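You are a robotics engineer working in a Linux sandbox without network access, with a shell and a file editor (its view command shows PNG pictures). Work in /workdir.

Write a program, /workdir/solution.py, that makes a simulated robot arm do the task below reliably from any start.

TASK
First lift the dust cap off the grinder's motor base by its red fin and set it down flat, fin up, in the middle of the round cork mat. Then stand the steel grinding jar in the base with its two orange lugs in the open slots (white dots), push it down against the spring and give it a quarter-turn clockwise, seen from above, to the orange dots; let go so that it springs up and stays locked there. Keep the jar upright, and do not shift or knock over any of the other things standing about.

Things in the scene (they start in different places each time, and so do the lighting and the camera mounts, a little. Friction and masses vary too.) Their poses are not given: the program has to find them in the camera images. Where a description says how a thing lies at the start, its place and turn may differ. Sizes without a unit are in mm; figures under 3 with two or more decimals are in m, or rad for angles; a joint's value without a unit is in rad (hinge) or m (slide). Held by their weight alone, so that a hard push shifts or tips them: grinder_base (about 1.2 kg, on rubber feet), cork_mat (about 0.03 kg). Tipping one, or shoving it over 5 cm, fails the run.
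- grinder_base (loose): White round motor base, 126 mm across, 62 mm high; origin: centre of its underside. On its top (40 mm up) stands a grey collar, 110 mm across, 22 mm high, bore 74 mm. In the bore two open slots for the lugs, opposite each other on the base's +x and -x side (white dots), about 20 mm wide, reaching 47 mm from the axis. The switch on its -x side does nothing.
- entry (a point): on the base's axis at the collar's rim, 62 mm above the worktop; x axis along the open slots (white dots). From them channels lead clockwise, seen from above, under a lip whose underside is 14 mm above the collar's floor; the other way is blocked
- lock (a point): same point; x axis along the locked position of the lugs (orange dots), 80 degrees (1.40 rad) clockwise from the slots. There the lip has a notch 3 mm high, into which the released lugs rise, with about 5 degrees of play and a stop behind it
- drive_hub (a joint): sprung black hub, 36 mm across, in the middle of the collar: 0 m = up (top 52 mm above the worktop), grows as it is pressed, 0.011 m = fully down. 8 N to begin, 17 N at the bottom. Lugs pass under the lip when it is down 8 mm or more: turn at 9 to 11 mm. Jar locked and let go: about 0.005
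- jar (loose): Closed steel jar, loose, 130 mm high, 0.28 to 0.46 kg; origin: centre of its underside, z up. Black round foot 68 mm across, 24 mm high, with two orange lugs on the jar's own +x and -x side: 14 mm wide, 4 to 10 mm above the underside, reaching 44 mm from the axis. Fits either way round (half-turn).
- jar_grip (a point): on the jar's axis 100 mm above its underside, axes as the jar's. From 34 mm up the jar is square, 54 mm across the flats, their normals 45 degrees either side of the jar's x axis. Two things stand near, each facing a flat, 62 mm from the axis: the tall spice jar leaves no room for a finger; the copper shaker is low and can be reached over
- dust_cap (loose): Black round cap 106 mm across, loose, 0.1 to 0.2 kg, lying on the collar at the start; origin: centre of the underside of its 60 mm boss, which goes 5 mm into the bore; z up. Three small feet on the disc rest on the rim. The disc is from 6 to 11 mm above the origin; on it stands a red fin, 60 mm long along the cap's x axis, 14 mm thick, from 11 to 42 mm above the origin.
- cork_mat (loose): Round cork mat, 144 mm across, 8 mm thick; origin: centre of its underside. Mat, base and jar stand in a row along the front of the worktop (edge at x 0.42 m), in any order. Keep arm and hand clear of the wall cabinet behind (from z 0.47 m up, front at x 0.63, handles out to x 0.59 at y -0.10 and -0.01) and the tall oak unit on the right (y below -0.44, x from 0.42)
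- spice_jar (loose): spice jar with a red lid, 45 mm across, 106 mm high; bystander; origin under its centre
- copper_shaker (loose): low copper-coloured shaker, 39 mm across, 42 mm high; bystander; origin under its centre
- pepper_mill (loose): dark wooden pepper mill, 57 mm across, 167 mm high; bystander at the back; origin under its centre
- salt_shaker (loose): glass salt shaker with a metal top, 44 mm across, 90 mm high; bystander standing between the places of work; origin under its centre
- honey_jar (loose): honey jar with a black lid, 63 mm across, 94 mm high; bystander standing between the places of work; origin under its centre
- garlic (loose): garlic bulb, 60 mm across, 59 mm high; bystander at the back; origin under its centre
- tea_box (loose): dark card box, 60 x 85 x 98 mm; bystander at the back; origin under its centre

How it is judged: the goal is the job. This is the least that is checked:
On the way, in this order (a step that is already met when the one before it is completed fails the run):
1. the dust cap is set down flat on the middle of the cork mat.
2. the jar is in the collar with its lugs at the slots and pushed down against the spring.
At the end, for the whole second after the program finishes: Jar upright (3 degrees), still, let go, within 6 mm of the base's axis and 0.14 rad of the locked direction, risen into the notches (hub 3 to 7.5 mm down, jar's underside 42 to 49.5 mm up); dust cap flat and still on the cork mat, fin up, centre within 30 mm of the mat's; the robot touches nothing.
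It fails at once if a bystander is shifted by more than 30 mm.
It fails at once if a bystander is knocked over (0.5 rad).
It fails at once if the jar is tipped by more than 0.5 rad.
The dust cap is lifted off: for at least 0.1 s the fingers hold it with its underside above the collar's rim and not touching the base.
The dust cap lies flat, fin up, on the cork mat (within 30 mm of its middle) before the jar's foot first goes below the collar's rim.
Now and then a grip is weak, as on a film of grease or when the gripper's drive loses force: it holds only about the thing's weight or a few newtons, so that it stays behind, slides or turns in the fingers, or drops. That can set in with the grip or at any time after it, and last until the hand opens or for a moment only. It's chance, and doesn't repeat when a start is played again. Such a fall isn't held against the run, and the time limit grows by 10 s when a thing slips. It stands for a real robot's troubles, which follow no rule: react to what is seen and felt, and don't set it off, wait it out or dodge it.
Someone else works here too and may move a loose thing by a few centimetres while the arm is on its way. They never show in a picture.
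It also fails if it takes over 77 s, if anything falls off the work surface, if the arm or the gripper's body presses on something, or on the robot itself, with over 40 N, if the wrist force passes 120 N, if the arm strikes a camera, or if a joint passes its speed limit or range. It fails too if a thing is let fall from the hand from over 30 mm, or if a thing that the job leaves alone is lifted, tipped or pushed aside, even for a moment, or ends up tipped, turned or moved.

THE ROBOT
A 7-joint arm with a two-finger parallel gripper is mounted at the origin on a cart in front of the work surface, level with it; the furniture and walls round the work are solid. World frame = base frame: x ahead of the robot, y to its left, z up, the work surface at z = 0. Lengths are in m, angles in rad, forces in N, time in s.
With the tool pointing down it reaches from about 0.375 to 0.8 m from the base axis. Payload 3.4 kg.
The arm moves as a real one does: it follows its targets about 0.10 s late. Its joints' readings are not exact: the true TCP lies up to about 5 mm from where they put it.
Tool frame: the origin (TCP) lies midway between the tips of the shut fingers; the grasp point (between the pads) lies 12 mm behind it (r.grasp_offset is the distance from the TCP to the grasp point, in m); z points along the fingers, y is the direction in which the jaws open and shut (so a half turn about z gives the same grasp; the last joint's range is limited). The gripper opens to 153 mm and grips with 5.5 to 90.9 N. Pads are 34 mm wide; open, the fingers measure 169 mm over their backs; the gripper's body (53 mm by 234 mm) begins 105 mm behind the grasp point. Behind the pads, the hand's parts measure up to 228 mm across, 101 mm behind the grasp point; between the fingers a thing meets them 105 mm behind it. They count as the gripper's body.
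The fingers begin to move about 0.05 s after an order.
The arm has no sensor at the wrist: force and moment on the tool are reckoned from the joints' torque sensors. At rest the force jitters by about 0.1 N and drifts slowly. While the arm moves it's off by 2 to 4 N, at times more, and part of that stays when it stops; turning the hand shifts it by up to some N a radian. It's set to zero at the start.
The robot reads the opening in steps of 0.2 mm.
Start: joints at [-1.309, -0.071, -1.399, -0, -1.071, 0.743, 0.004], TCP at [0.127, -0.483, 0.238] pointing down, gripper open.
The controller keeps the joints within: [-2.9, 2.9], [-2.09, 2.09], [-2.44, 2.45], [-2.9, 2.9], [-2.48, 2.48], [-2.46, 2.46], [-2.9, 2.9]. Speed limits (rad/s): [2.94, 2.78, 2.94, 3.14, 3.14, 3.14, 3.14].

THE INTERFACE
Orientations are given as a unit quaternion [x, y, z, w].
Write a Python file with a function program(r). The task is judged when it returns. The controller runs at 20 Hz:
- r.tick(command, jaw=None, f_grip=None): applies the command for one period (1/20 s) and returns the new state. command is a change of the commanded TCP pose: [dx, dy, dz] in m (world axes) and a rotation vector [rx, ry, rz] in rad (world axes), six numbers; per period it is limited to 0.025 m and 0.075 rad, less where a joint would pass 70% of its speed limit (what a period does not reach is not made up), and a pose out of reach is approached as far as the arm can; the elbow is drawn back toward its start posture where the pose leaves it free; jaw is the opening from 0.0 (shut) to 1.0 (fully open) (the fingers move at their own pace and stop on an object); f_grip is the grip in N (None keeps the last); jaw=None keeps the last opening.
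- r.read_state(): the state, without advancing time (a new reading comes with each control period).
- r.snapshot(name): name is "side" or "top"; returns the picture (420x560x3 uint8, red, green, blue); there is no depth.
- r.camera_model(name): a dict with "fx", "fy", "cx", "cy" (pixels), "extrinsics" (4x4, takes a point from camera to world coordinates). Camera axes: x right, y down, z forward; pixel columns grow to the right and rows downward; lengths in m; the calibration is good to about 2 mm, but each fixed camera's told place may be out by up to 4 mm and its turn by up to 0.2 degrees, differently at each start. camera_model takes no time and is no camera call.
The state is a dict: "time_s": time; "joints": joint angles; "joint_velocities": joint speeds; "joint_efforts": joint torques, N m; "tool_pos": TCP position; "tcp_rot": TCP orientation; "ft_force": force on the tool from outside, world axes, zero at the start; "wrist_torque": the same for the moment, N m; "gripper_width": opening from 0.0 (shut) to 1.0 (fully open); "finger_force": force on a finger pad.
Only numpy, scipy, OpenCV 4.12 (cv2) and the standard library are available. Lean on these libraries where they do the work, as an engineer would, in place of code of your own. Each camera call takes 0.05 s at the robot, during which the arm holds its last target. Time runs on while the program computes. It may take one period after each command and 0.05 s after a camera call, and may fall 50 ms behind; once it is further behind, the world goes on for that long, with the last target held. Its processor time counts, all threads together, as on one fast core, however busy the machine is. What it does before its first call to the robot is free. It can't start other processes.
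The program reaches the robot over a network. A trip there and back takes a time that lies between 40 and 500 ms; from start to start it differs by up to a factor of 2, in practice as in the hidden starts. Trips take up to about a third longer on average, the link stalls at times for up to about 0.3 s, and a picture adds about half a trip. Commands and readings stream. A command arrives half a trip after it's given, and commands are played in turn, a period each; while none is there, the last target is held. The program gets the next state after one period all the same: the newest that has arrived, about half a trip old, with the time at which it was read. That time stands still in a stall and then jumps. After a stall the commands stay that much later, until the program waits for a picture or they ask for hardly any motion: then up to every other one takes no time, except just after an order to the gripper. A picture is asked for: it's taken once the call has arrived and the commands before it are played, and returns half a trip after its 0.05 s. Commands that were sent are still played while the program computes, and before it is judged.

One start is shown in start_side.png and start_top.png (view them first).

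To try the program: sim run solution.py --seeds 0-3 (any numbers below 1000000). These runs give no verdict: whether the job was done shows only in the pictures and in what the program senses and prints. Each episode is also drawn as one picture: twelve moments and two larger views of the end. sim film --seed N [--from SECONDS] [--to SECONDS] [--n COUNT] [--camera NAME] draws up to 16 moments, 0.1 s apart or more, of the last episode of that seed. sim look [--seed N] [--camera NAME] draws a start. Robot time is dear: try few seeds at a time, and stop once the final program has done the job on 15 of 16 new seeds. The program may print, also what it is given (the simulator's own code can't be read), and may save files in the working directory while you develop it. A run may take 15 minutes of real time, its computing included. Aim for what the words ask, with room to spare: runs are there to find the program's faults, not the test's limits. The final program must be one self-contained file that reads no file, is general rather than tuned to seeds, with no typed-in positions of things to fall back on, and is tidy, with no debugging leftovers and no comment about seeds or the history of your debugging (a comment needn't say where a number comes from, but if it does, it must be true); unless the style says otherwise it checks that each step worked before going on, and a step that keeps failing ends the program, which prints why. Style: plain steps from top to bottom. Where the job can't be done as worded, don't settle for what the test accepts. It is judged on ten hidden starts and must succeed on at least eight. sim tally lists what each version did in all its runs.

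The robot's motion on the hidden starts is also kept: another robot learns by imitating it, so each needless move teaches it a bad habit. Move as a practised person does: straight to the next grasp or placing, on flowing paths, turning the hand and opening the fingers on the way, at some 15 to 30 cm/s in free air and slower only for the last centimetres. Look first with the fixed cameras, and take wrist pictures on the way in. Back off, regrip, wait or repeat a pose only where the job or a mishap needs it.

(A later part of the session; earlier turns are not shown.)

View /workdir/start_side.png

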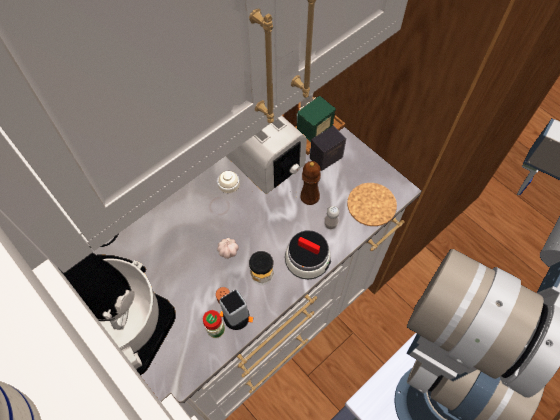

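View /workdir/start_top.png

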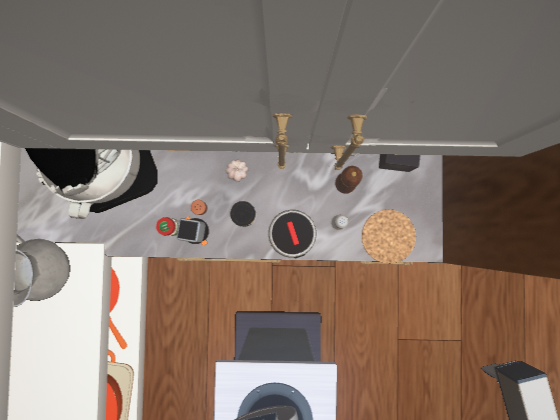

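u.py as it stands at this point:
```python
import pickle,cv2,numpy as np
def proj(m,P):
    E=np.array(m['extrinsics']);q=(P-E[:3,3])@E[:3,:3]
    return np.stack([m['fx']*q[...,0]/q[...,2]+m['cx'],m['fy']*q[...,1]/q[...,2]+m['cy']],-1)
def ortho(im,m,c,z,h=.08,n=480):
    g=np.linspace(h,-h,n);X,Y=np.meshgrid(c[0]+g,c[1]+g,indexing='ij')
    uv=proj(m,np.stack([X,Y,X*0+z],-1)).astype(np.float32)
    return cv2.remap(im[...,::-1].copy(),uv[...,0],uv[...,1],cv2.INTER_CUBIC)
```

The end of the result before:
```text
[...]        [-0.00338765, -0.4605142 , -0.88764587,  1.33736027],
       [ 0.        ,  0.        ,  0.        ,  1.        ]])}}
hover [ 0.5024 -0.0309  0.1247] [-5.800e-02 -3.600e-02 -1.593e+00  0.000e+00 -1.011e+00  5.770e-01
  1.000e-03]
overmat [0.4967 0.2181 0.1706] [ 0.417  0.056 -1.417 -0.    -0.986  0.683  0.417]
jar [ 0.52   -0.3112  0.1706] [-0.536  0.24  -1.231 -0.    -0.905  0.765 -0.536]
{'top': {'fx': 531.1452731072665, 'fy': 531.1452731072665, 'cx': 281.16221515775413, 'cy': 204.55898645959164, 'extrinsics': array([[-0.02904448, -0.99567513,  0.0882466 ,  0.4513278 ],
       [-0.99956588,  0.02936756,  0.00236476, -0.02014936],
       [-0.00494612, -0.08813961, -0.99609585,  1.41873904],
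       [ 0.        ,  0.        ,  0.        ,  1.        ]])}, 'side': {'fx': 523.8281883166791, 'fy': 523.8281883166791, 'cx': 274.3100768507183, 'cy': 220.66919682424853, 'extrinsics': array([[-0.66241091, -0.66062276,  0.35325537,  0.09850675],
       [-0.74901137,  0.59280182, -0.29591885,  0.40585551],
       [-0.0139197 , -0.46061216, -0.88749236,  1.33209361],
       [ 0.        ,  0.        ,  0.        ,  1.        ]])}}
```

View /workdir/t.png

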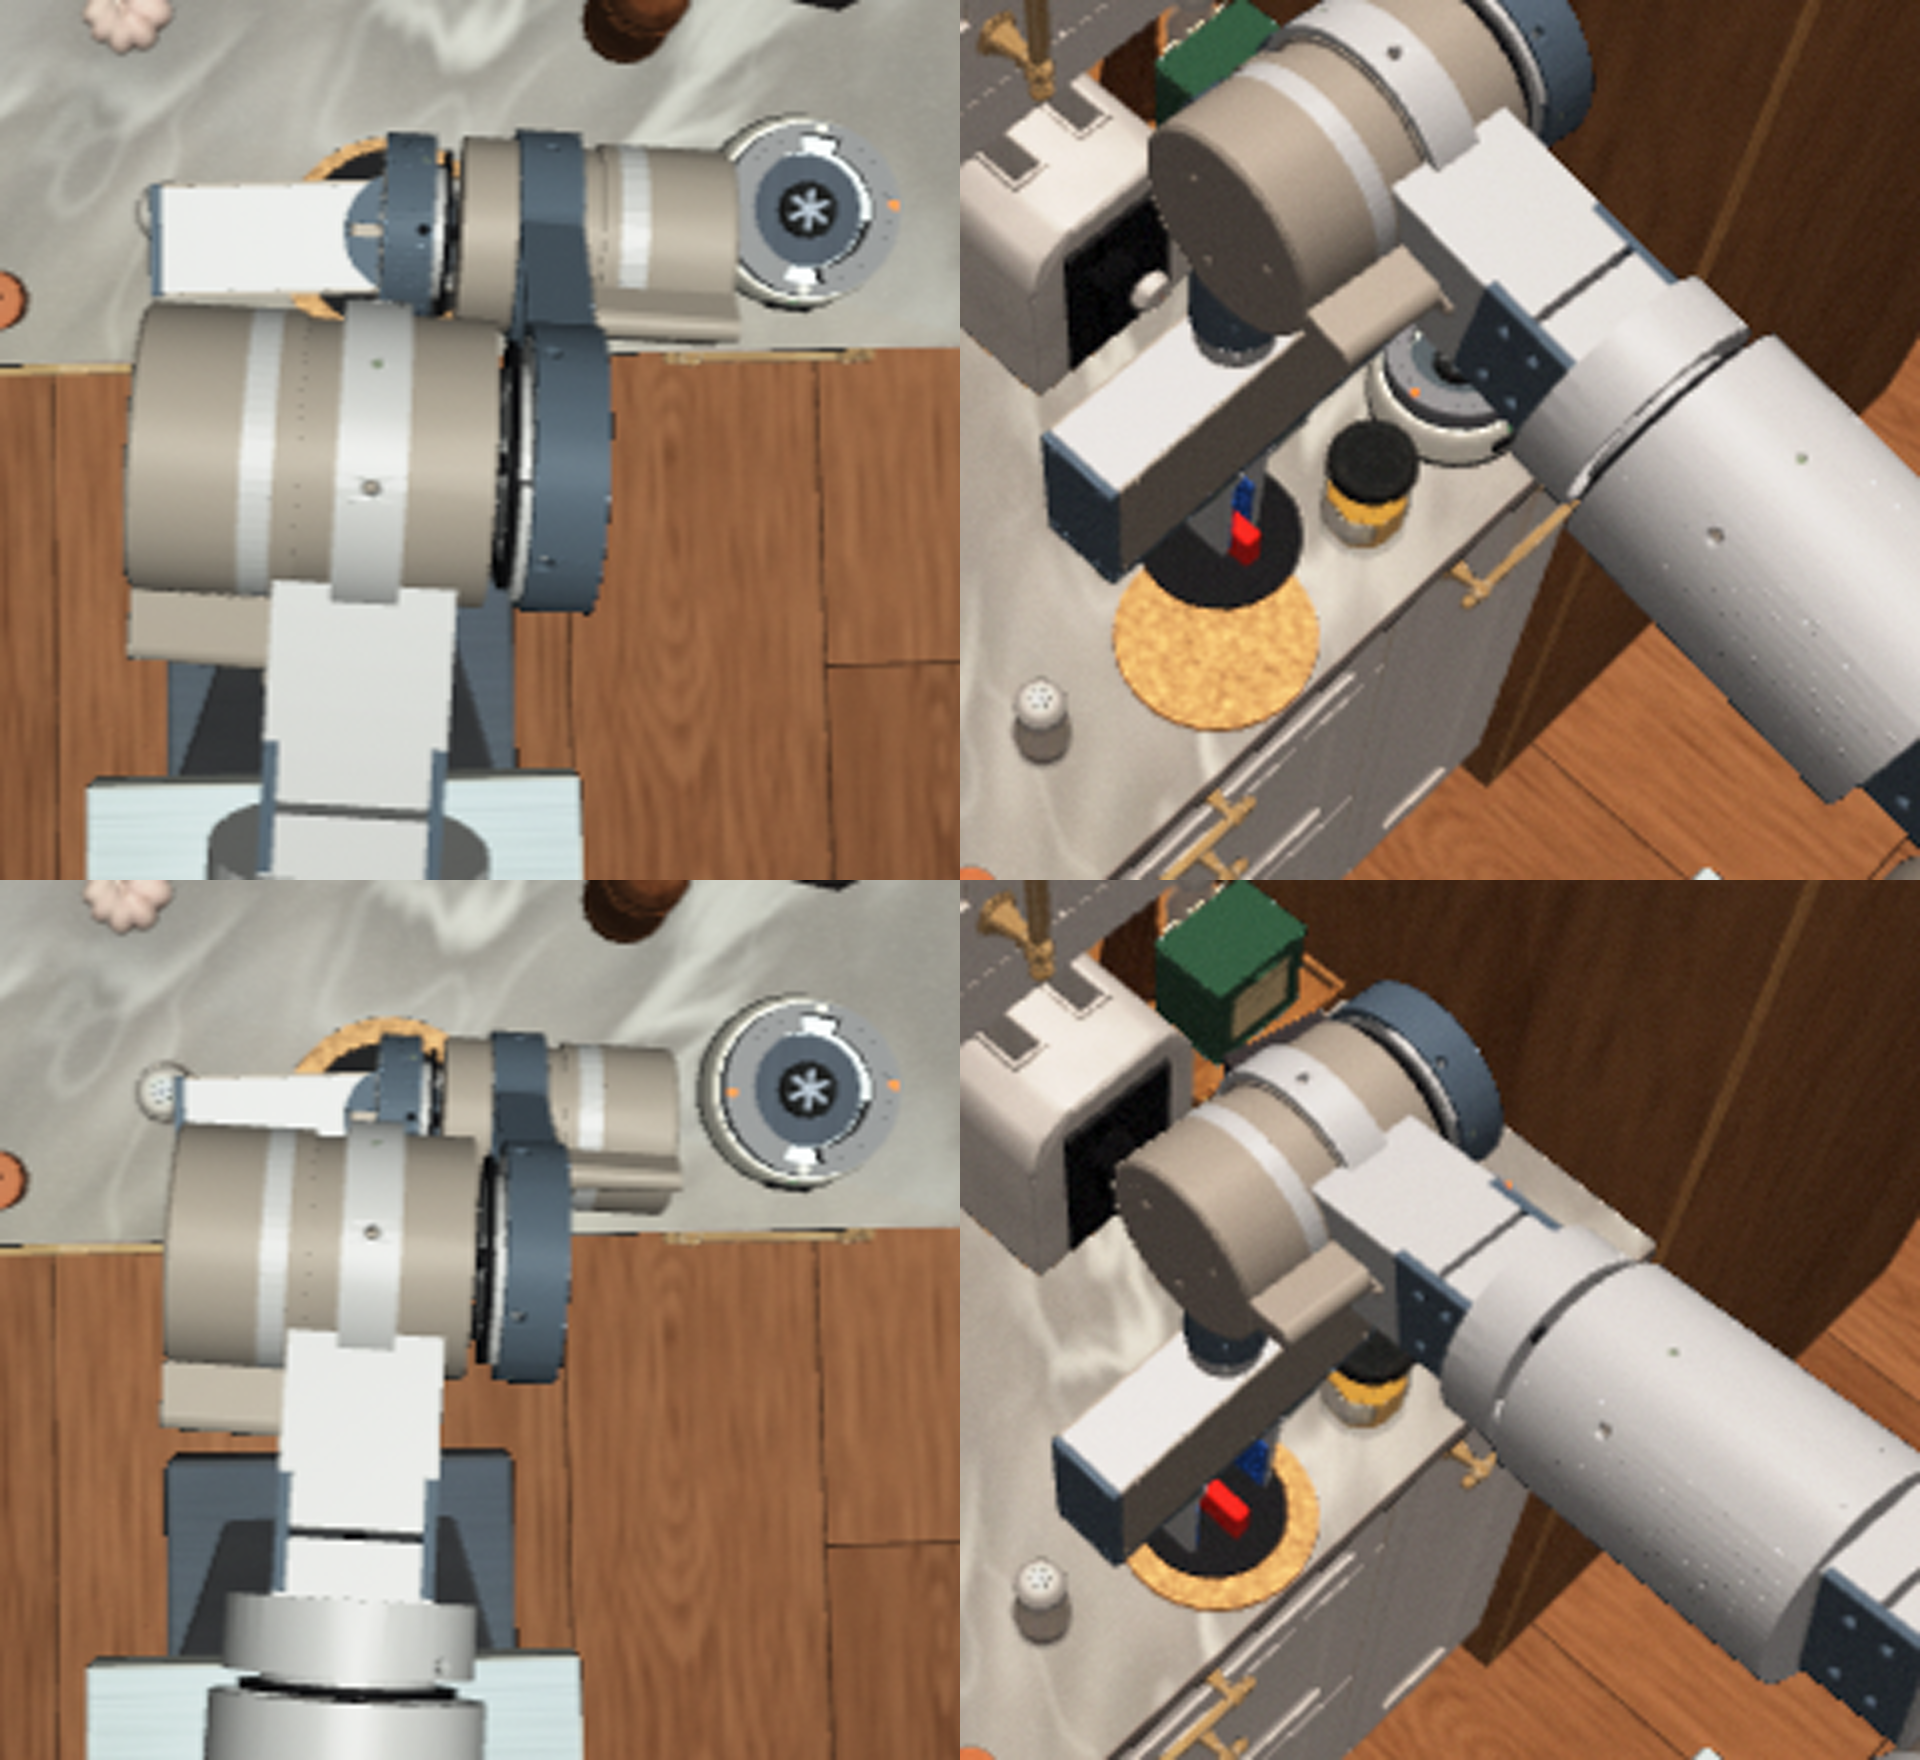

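```bash
cd /workdir; cat > per.py <<'E'
"""Move the grinder's dust cap to the cork mat, then lock the jar into the base.

A pose is [x, y, z, yaw]. The hand points down; its yaw is the direction in which the jaws move.
Things are found by fitting their known outlines to the pictures.
"""
import cv2
import numpy as np
from scipy.spatial.transform import Rotation

PI = np.pi
RIM_Z, HUB_Z, BOTTOM_Z, LOCKED_Z = 0.062, 0.052, 0.041, 0.047
CAP_ON_BASE_Z, MAT_TOP_Z = 0.057, 0.008
FIN_HEIGHT, FIN_WIDTH = 0.042, 0.014
JAR_HEIGHT, JAR_WIDTH = 0.130, 0.054
LOCK_TURN = 1.40


# ---------------------------------------------------------------- geometry

def wrap(angle, period=PI):
    return (angle + period / 2) % period - period / 2


def unit(angle):
    return np.stack([np.cos(angle), np.sin(angle)], -1)


def turned(xy, angle):
    return np.asarray(xy) @ np.array([unit(angle), unit(angle + PI / 2)])


def at_height(xy, z):
    return np.c_[xy, np.broadcast_to(z, len(xy))]


def apart(a, b):
    return np.hypot(a[0] - b[0], a[1] - b[1])


def circle(radius, count):
    """Points of a circle and their outward normals."""
    normals = unit(np.arange(count) * 2 * PI / count)
    return radius * normals, normals


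def rectangle(length, width, yaw, spacing=0.005):
    """Points of a rectangle's sides and their outward normals."""
    points, normals = [], []
    for side, (across, along) in enumerate([(length, width), (width, length)] * 2):
        steps = np.linspace(-along / 2, along / 2, round(along / spacing) + 1)[1:-1]
        points += [turned([across / 2, s], yaw + side * PI / 2) for s in steps]
        normals += [unit(yaw + side * PI / 2)] * len(steps)
    return np.array(points), np.array(normals)


# ---------------------------------------------------------------- what things look like
# A model is a table of probes: two points of the thing, a colour channel that is stronger at the
# first than at the second, and a weight. `sight` is the line of sight's xy run per metre of rise.

DARK, LIGHT, RED, YELLOW = range(4)


def edge(points, normals, z, channel, weight=1.0, keep=None, gap=0.002):
    probes = np.c_[at_height(points - gap * normals, z), at_height(points + gap * normals, z),
                   np.tile([channel, weight], (len(points), 1))]
    return probes if keep is None else probes[keep]


def silhouette(points, normals, low, high, sight, channel, weight=1.0):
    return edge(points, normals, np.where(normals @ sight > 0, low, high), channel, weight)


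def mat_model(yaw, sight):
    return silhouette(*circle(0.072, 72), 0.0, MAT_TOP_Z, sight, YELLOW)


def cap_model(yaw, sight):
    return np.vstack([silhouette(*circle(0.053, 40), 0.006, 0.011, sight, DARK),
                      silhouette(*rectangle(0.060, FIN_WIDTH, yaw), 0.011, FIN_HEIGHT, sight, RED)])


def jar_model(yaw, sight):
    foot, outward = circle(0.034, 56)
    parts = [edge(*rectangle(0.045, 0.045, yaw + PI / 4), JAR_HEIGHT, DARK),
             edge(foot, outward, 0.0, DARK,
                  keep=(outward @ sight > 0) & (abs(outward @ unit(yaw)) < 0.95))]
    lug, normals = rectangle(0.011, 0.014, yaw, 0.0035)
    for side in (1, -1):
        points = lug + side * 0.0385 * unit(yaw)
        rays = turned(points + np.linspace(0.02, 0.12, 11)[:, None, None] * sight, -yaw - PI / 4)
        in_view = abs(rays).max(2).min(0) > JAR_WIDTH / 2 + 0.002
        in_view &= np.linalg.norm(points + 0.014 * sight, axis=1) > 0.035
        parts.append(silhouette(points, normals, 0.004, 0.010, sight, YELLOW)[in_view])
    return np.vstack(parts)


def base_model(yaw, sight):
    ring, outward = circle(1.0, 60)
    facing = outward @ sight
    dot, around = circle(0.003, 8)
    parts = [silhouette(*circle(0.018, 16), 0.041, HUB_Z, sight, DARK),
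             edge(0.037 * ring, outward, RIM_Z, DARK,
                  keep=(facing > -0.03) & (abs(outward @ unit(yaw)) < 0.93)),
             edge(0.055 * ring, outward, RIM_Z, LIGHT, keep=facing > 0.2),
             edge(0.055 * ring, outward, 0.040, DARK, keep=facing > 0.2)]
    for side in (0.051, -0.051):
        parts += [edge(dot + side * unit(yaw), around, RIM_Z, LIGHT),
                  edge(dot + side * unit(yaw - LOCK_TURN), around, RIM_Z, YELLOW, 2.0)]
    return np.vstack(parts)


def hand_model(yaw, sight):
    points, normals = rectangle(0.234, 0.053, yaw)
    near = normals @ sight > 0.1
    return np.vstack([edge(*rectangle(0.226, 0.053, yaw), BODY_TOP, LIGHT),
                      edge(points, normals, BODY_BOTTOM, DARK, keep=near)])

BODY_BOTTOM, BODY_TOP = 0.1165, 0.195

def block(centre, yaw, length, width, low, high):
    corners = turned(np.array([[1, 1], [1, -1], [-1, 1], [-1, -1]]) * [length / 2, width / 2], yaw)
    return np.vstack([at_height(corners, low), at_height(corners, high)]) + centre[:3]


def rod(start, end, radius):
    axis = (end - start) / np.linalg.norm(end - start)
    ring = circle(radius, 12)[0] @ np.linalg.svd(axis[None])[2][1:]
    return np.vstack([start + ring, end + ring])


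def robot_solids(hand, opening):
    """Convex pieces that roughly enclose the hand, wrist and forearm."""
    bearing = np.arctan2(hand[1], hand[0])
    out, left, up = np.r_[unit(bearing), 0], np.r_[unit(bearing + PI / 2), 0], np.array([0, 0, 1.0])
    finger = np.r_[unit(hand[3]), 0] * (opening / 2 + 0.005)
    wrist = hand[:3] + 0.36 * up
    knuckle = wrist + 0.12 * up - 0.08 * out
    return [block(hand, hand[3], 0.240, 0.059, BODY_BOTTOM - 0.006, BODY_TOP),
            block(hand[:3] + finger, hand[3], 0.014, 0.036, 0.0, BODY_BOTTOM),
            block(hand[:3] - finger, hand[3], 0.014, 0.036, 0.0, BODY_BOTTOM),
            rod(hand[:3] + BODY_TOP * up, wrist, 0.036),
            rod(wrist + 0.03 * left, wrist - 0.13 * left, 0.04),
            rod(knuckle + 0.075 * left, knuckle - 0.085 * left, 0.06),
            rod(knuckle, knuckle - 0.44 * out - 0.04 * up, 0.055)]


# ---------------------------------------------------------------- seeing

class Camera:
    def __init__(self, name, model):
        self.name = name
        extrinsics = np.array(model["extrinsics"], float)
        self.axes, self.place = extrinsics[:3, :3], extrinsics[:3, 3]
        self.focal = np.array([model["fx"], model["fy"]])
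        self.centre = np.array([model["cx"], model["cy"]])

    def project(self, points):
        local = (points - self.place) @ self.axes
        return local[..., :2] / local[..., 2:] * self.focal + self.centre

    def on_plane(self, pixels, z):
        rays = at_height((pixels - self.centre) / self.focal, 1.0) @ self.axes.T
        return self.place[:2] + rays[:, :2] / rays[:, 2:] * (z - self.place[2])

    def sight(self, pose):
        return (self.place[:2] - pose[:2]) / (self.place[2] - pose[2])

    def clear_of(self, solids):
        """Picture that is 0 where the solids block the view and 1 elsewhere."""
        clear = np.ones((420, 560), np.uint8)
        for solid in solids:
            cv2.fillConvexPoly(clear, cv2.convexHull(self.project(solid).round().astype(np.int32)), 0)
        return clear


def sample(image, pixels, mode=cv2.INTER_LINEAR):
    return cv2.remap(image, pixels.astype(np.float32, copy=False), None, mode)


class Picture:
    def __init__(self, camera, rgb):
        self.camera, self.rgb = camera, rgb
        red, green, blue = cv2.split(rgb.astype(np.float32))
        light = (red + green + blue) / 240
        self.channels = np.stack([-light, light, np.clip((red - 2 * green) / 60, 0, 1.5),
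                                  np.clip((green - blue) / 50, 0, 2)])

    def blobs(self, mask, z, min_pixels):
        """The mask's patches over the worktop, as xy points at height z, largest first."""
        _, labels, stats, centres = cv2.connectedComponentsWithStats(mask.astype(np.uint8))
        x, y = self.camera.on_plane(centres, z).T
        area = stats[:, cv2.CC_STAT_AREA]
        wanted = (area >= min_pixels) & (area < 5000) & (x > 0.42) & (x < 0.72) & (abs(y) < 0.44)
        return [self.camera.on_plane(np.argwhere(labels == i)[:, ::-1], z)
                for i in np.argsort(-area) if wanted[i]]

    def match(self, model, pose, shifts, clear):
        """For each xy shift of the pose: the probes' summed contrast and the weight in view."""
        probes = model(pose[3], self.camera.sight(pose))
        ends = np.vstack([probes[:, :3], probes[:, 3:6]]) + pose[:3]
        pixels = self.camera.project(ends)
        slopes = [(self.camera.project(ends + d) - pixels).ravel() / 0.01 for d in 0.01 * np.eye(3)[:2]]
        pixels = at_height(shifts, 1.0).astype(np.float32) @ np.float32([*slopes, pixels.ravel()])
        pixels = pixels.reshape(len(shifts), -1, 2)
        seen = np.multiply(*np.hsplit(sample(clear, pixels, cv2.INTER_NEAREST), 2))
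        pixels[..., 1] += np.tile(probes[:, 6], 2).astype(np.float32) * clear.shape[0]
        inner, outer = np.hsplit(sample(self.channels.reshape(-1, clear.shape[1]), pixels), 2)
        weights = probes[:, 7].astype(np.float32)
        return (np.tanh(inner - outer) * seen) @ weights, seen @ weights

    def fit(self, model, guess, reach, turn=0.0, solids=()):
        """Best pose within `reach` and `turn` of the guess, and its quality from 0 to 1."""
        clear = self.camera.clear_of(solids)
        pose = np.array(guess, float)
        for step, yaw_step in ((0.0025, 0.1), (0.0008, 0.03), (0.00025, 0.01)):
            line = step * np.arange(-np.ceil(reach / step), np.ceil(reach / step) + 1)
            shifts = np.stack(np.meshgrid(line, line), -1).reshape(-1, 2)
            trials = []
            for yaw in pose[3] + yaw_step * np.arange(-np.ceil(turn / yaw_step), np.ceil(turn / yaw_step) + 1):
                contrast, weight = self.match(model, np.r_[pose[:3], yaw], shifts, clear)
                quality = contrast / (weight + 20)
                trials.append((np.r_[pose[:2] + shifts[quality.argmax()], pose[2], yaw], quality.max()))
            pose, quality = max(trials, key=lambda trial: trial[1])
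            reach, turn = 1.2 * step, min(turn, 0.85 * yaw_step)
        return pose, quality
E
cat > t1.py <<'E'
from per import *
from u import ortho
import pickle,time
np.set_printoptions(precision=3,suppress=True,linewidth=200)
T=[]
for i in range(16):
    d=pickle.load(open(f'data/{i}.pkl','rb'));t0=time.process_time()
    top,side=[Picture(Camera(n,d[n][1]),d[n][0]) for n in('top','side')]
    reds=top.blobs(top.channels[RED]>.7,.1,40); reds.sort(key=lambda b:np.linalg.eigvalsh(np.cov(b.T))[0])
    sp=cv2.minEnclosingCircle(np.float32(reds[-1]))[0]
    m=top.blobs(cv2.morphologyEx(np.uint8(top.channels[YELLOW]>.9),cv2.MORPH_OPEN,np.ones((5,5))),.008,300)
    o=f'{i} {len(reds)} {len(m)} '
    im=cv2.resize(d['top'][0][130:280,120:460,::-1],None,fx=2.8,fy=2.8,interpolation=cv2.INTER_CUBIC)
    for mod,g,re,tu in((cap_model,[*reds[0].mean(0),.057,0],.01,PI/2),(mat_model,[*m[0].mean(0),0,0],.02,0),(jar_model,[*sp,0,0],.075,PI/2)):
        p,q=top.fit(mod,g,re,tu);p2,q2=side.fit(mod,p,.015,min(tu,.1))
        o+=f'| {p[[0,1,3]]} {q:.2f} {q2:.2f} {((p2-p)[[0,1,3]]*[1e3,1e3,57]).round(1)} '
        pr=mod(p[3],top.camera.sight(p))
        for u in (top.camera.project((pr[:,:3]+pr[:,3:6])/2+p[:3])-[120,130]+.5)*2.8-.5: cv2.circle(im,tuple(u.round().astype(int)),1,(0,255,0),-1)
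    print(o,'%.3f %.2f t=%.2f'%(apart(sp,p),wrap(np.arctan2(sp[1]-p[1],sp[0]-p[0])-p[3]),time.process_time()-t0));T.append(im)
cv2.imwrite('t.png',np.vstack([np.hstack(T[k:k+2]) for k in range(4,16,2)]))
E
OMP_NUM_THREADS=1 OPENBLAS_NUM_THREADS=1 python3 t1.py
```

View /workdir/t.png

```text
0 2 1 | [ 0.536 -0.138  0.88 ] 0.65 0.57 [-7.2  4.7 -0.6] | [ 0.541 -0.338  0.   ] 0.15 0.35 [-11.9   6.3   0. ] | [ 0.557  0.213 -1.24 ] 0.63 0.55 [-7.7  3.8 -0.6]  0.062 0.78 t=0.36
1 2 1 | [ 0.508 -0.304 -0.66 ] 0.58 0.56 [ 2.5 -7.7 -0.6] | [ 0.49  -0.038  0.   ] 0.47 0.46 [ 2.7 -8.   0. ] | [ 0.509  0.255 -0.1  ] 0.62 0.54 [ 3.  -7.8 -0.6]  0.061 -0.80 t=0.29
2 2 1 | [ 0.503 -0.03  -0.06 ] 0.68 0.61 [2.2 5.5 0.6] | [0.496 0.22  0.   ] 0.44 0.52 [1.  4.5 0. ] | [ 0.495 -0.299 -0.52 ] 0.66 0.62 [ 1.9  6.9 -0.6]  0.061 -0.77 t=0.31
Traceback (most recent call last):
  File "/workdir/t1.py", line 14, in <module>
    for mod,g,re,tu in((cap_model,[*reds[0].mean(0),.057,0],.01,PI/2),(mat_model,[*m[0].mean(0),0,0],.02,0),(jar_model,[*sp,0,0],.075,PI/2)):
                                                                                   ~^^^
IndexError: list index out of range
```

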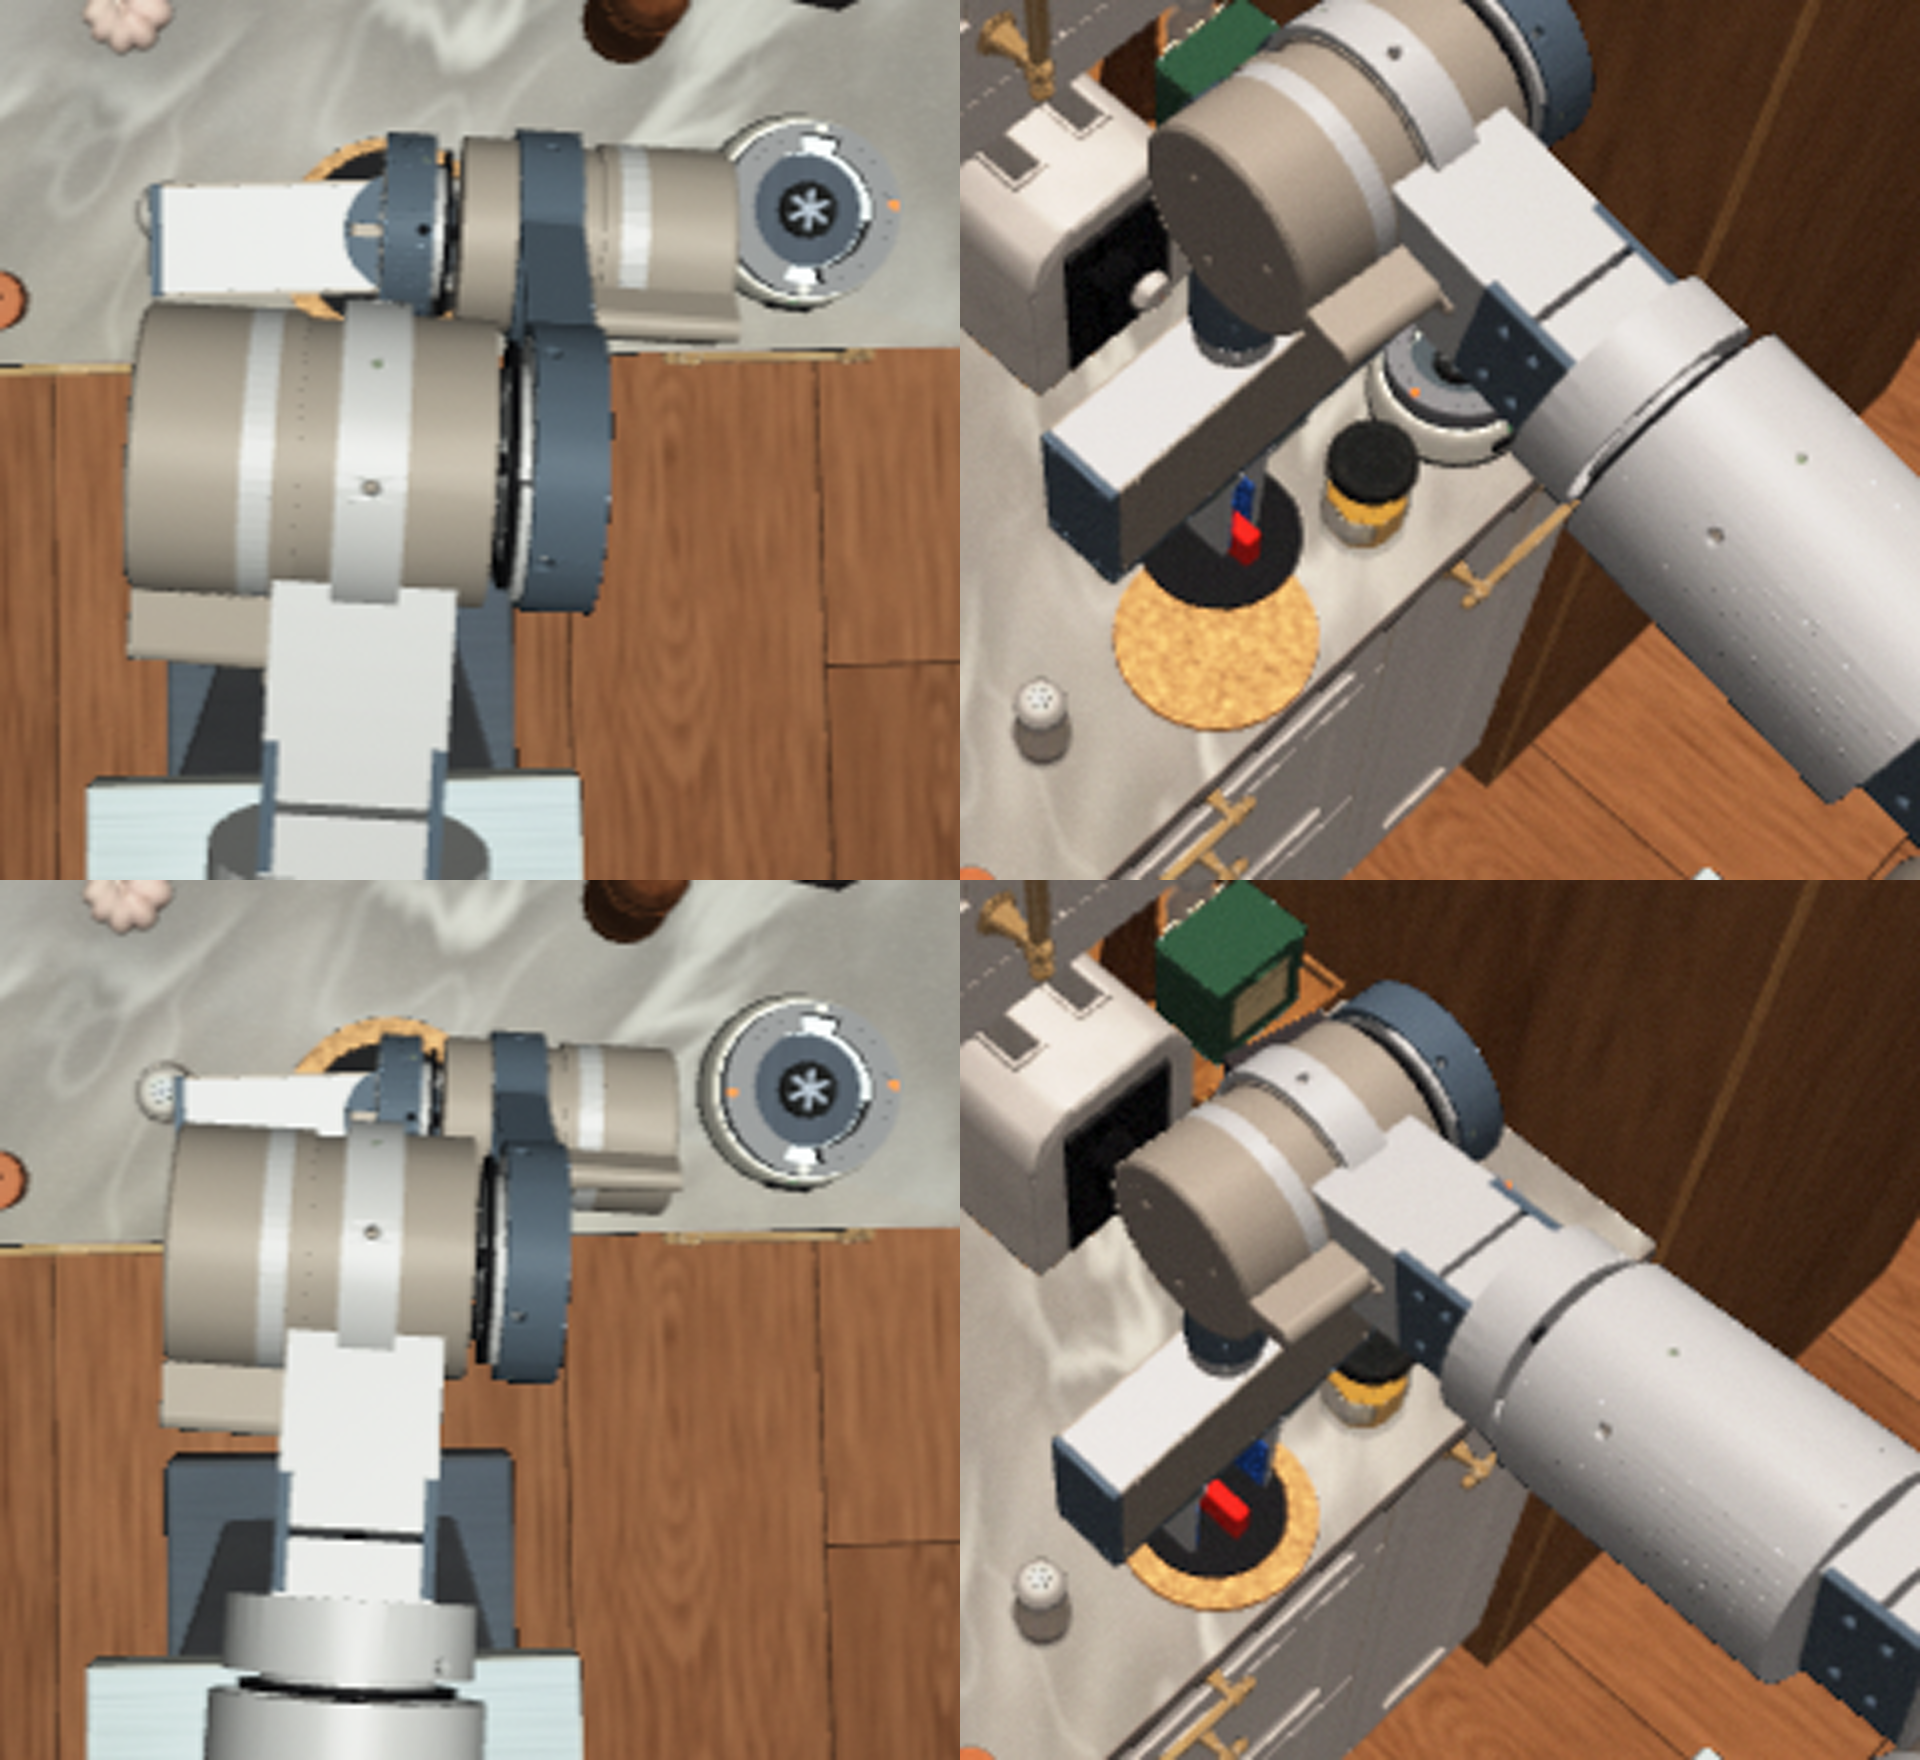

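```bash
cd /workdir; python3 - <<'E'
s=open('per.py').read()
a=s.index("        self.camera, self.rgb = camera, rgb"); b=s.index("    def match(")
s=s[:a]+'''        self.camera = camera
        worktop = np.median(sample(rgb, camera.project(WORKTOP[::4, ::4])), axis=(0, 1))
        red, green, blue = cv2.split(rgb / np.float32(worktop))
        light = (red + green + blue) * 0.7
        self.channels = np.stack([-light, light, np.clip(3 * (red - 2 * green), 0, 1.5),
                                  np.clip(2 * (np.minimum(red, 1.5 * green) - blue), 0, 2)])
        self.brown = np.float32((red > 1.4 * green) & (green > 1.3 * blue) & (red > 0.15) & (red < 0.9))

    def densest(self, image, z, size):
        """The place over the worktop, at height z, where a patch of the image is strongest."""
        plan = sample(image, self.camera.project(WORKTOP + [0, 0, z]))
        plan = cv2.GaussianBlur(plan, None, size / 4 / GRID, borderType=cv2.BORDER_CONSTANT)
        return WORKTOP.reshape(-1, 3)[plan.argmax(), :2]

    def red_patches(self, z):
        """Centres of the red patches over the worktop, at height z, narrowest first."""
        count, labels, stats, centres = cv2.connectedComponentsWithStats(np.uint8(self.channels[RED] > 0.6))
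        x, y = self.camera.on_plane(centres, z).T
        wanted = (stats[:, cv2.CC_STAT_AREA] > 50) & (x > 0.42) & (x < 0.72) & (abs(y) < 0.44)
        patches = [np.float32(self.camera.on_plane(np.argwhere(labels == i)[:, ::-1], z))
                   for i in range(1, count) if wanted[i]]
        boxes = sorted(map(cv2.minAreaRect, patches), key=lambda box: min(box[1]))
        return [np.array(box[0]) for box in boxes]

'''+s[b:]
s=s.replace("LOCK_TURN = 1.40\n","LOCK_TURN = 1.40\nGRID = 0.004\nWORKTOP = np.mgrid[0.425:0.72:GRID, -0.42:0.42:GRID, 0:1][..., 0].transpose(1, 2, 0)\n")
open('per.py','w').write(s)
s=open('t1.py').read()
a=s.index("    reds=");b=s.index("    im=")
s=s[:a]+'''    reds=top.red_patches(.1);sp=reds[-1];m=top.densest(top.channels[YELLOW],.008,.144)
    mill=side.densest(side.brown,.085,.09)
    o=f'{i} {len(reds)} {mill} {top.densest(top.brown,.085,.06)}'
'''+s[b:].replace("reds[0].mean(0)","reds[0]").replace("m[0].mean(0)","m")
open('t1.py','w').write(s)
E
OMP_NUM_THREADS=1 OPENBLAS_NUM_THREADS=1 python3 t1.py
```

View /workdir/t.png

```text
0 2 [ 0.573 -0.4  ] [0.613 0.112]| [ 0.536 -0.138  0.88 ] 0.63 0.54 [-7.2  4.8 -0.6] | [ 0.536 -0.338  0.   ] 0.44 0.37 [-6.4  6.5  0. ] | [ 0.557  0.213 -1.24 ] 0.61 0.53 [-7.5  3.5 -0.6]  0.063 0.79 t=0.35
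1 2 [ 0.649 -0.216] [ 0.633 -0.192]| [ 0.508 -0.304 -0.66 ] 0.59 0.55 [ 2.5 -7.7 -0.6] | [ 0.49  -0.038  0.   ] 0.51 0.50 [ 2.5 -8.   0. ] | [ 0.509  0.255 -0.1  ] 0.64 0.54 [ 2.7 -7.5 -0.6]  0.061 -0.79 t=0.33
2 2 [ 0.593 -0.4  ] [0.649 0.092]| [ 0.503 -0.03  -0.06 ] 0.68 0.59 [2.2 5.3 0.6] | [0.495 0.219 0.   ] 0.46 0.49 [1.  4.8 0. ] | [ 0.495 -0.299 -0.53 ] 0.66 0.61 [ 1.9  6.8 -1.1]  0.061 -0.78 t=0.31
3 2 [0.605 0.1  ] [0.601 0.092]| [ 0.542 -0.257 -0.84 ] 0.57 0.58 [ 1.  -0.2  0. ] | [ 0.487 -0.046  0.   ] 0.42 0.45 [1.7 0.  0. ] | [0.555 0.245 1.44 ] 0.55 0.63 [1.7 0.3 0. ]  0.062 0.78 t=0.33
4 2 [0.637 0.132] [0.609 0.14 ]| [ 0.497 -0.041  0.13 ] 0.70 0.48 [ 4.  -6.   1.1] | [0.523 0.257 0.   ] 0.46 0.46 [ 1.9 -5.6  0. ] | [ 0.503 -0.308  0.56 ] 0.57 0.53 [ 4.2 -5.8  1.7]  0.062 0.80 t=0.30
5 2 [ 0.661 -0.224] [ 0.645 -0.208]| [ 0.506  0.237 -0.88 ] 0.57 0.61 [-0.6  0.5 -0.6] | [ 0.486 -0.286  0.   ] 0.45 0.46 [0.  0.6 0. ] | [ 0.571 -0.057 -0.69 ] 0.55 0.58 [0.  1.1 0. ]  0.062 -0.79 t=0.32
6 2 [ 0.661 -0.2  ] [ 0.657 -0.196]| [ 0.52   0.149 -0.67 ] 0.49 0.61 [ 5.   2.3 -1.7] | [ 0.503 -0.319  0.   ] 0.46 0.42 [1.9 1.7 0. ] | [ 0.491  0.015 -1.35 ] 0.58 0.62 [ 3.3  2.3 -0.6]  0.062 0.78 t=0.30
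7 2 [0.649 0.088] [0.645 0.08 ]| [ 0.491 -0.027  1.2  ] 0.68 0.54 [0.2 3.8 0.6] | [ 0.505 -0.307  0.   ] 0.46 0.40 [-0.8  4.   0. ] | [ 0.537  0.295 -1.19 ] 0.62 0.62 [ 0.2  4.2 -0.6]  0.063 0.77 t=0.28
8 2 [ 0.489 -0.404] [ 0.633 -0.18 ]| [ 0.487 -0.31  -0.56 ] 0.59 0.48 [ 0.6 -0.6  1.1] | [0.493 0.24  0.   ] 0.47 0.49 [ 1.  -0.8  0. ] | [ 0.466 -0.046 -0.05 ] 0.59 0.60 [ 0.5 -1.1 -0.6]  0.062 -0.80 t=0.32
9 2 [ 0.581 -0.4  ] [ 0.641 -0.18 ]| [ 0.507 -0.024  0.96 ] 0.68 0.47 [-5.2  3.5  0.6] | [ 0.49  -0.307  0.   ] 0.48 0.44 [-4.7  5.   0. ] | [ 0.511  0.219 -0.65 ] 0.64 0.59 [-6.7  2.8 -0.6]  0.062 0.78 t=0.33
10 2 [ 0.585 -0.404] [0.645 0.056]| [ 0.498 -0.051  0.04 ] 0.64 0.40 [-0.8  4.4  1.1] | [ 0.496 -0.287  0.   ] 0.47 0.40 [-1.1  4.4  0. ] | [0.558 0.209 1.44 ] 0.54 0.50 [-1.9  3.7 -1.1]  0.063 -0.79 t=0.33
11 2 [ 0.577 -0.404] [0.637 0.076]| [ 0.526 -0.295 -0.36 ] 0.60 0.54 [12.5  1.   0.6] | [0.483 0.224 0.   ] 0.41 0.46 [11.1  2.5  0. ] | [ 0.544  0.027 -0.13 ] 0.64 0.47 [11.1  2.   0. ]  0.061 -0.78 t=0.33
12 2 [0.605 0.144] [0.605 0.14 ]| [ 0.493 -0.046 -0.67 ] 0.68 0.62 [ 2.7 -2.8  0.6] | [ 0.507 -0.289  0.   ] 0.52 0.45 [ 3.5 -2.5  0. ] | [ 0.495  0.309 -1.45 ] 0.64 0.65 [-0.2 -1.  -1.1]  0.063 0.76 t=0.32
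13 2 [ 0.637 -0.12 ] [ 0.649 -0.116]| [ 0.493 -0.022 -0.77 ] 0.65 0.63 [-9.2 -4.   0.6] | [ 0.514 -0.286  0.   ] 0.50 0.48 [-10.2  -3.5   0. ] | [0.537 0.229 0.62 ] 0.61 0.52 [-9.2 -3.5  1.1]  0.062 -0.78 t=0.32
14 2 [ 0.637 -0.228] [ 0.621 -0.208]| [ 0.496 -0.299  0.54 ] 0.56 0.53 [ 3.1 -3.3  1.1] | [ 0.499 -0.034  0.   ] 0.49 0.45 [ 3.5 -4.4  0. ] | [ 0.496  0.246 -0.85 ] 0.55 0.64 [ 3.3 -5.  -1.7]  0.063 -0.77 t=0.32
15 2 [0.641 0.092] [0.661 0.092]| [ 0.553 -0.343 -0.39 ] 0.40 0.47 [-3.3  1.9  1.1] | [0.537 0.243 0.   ] 0.48 0.51 [-2.  0.  0.] | [ 0.553 -0.061 -1.23 ] 0.53 0.50 [-2.8  1.4 -0.6]  0.063 0.79 t=0.33
```

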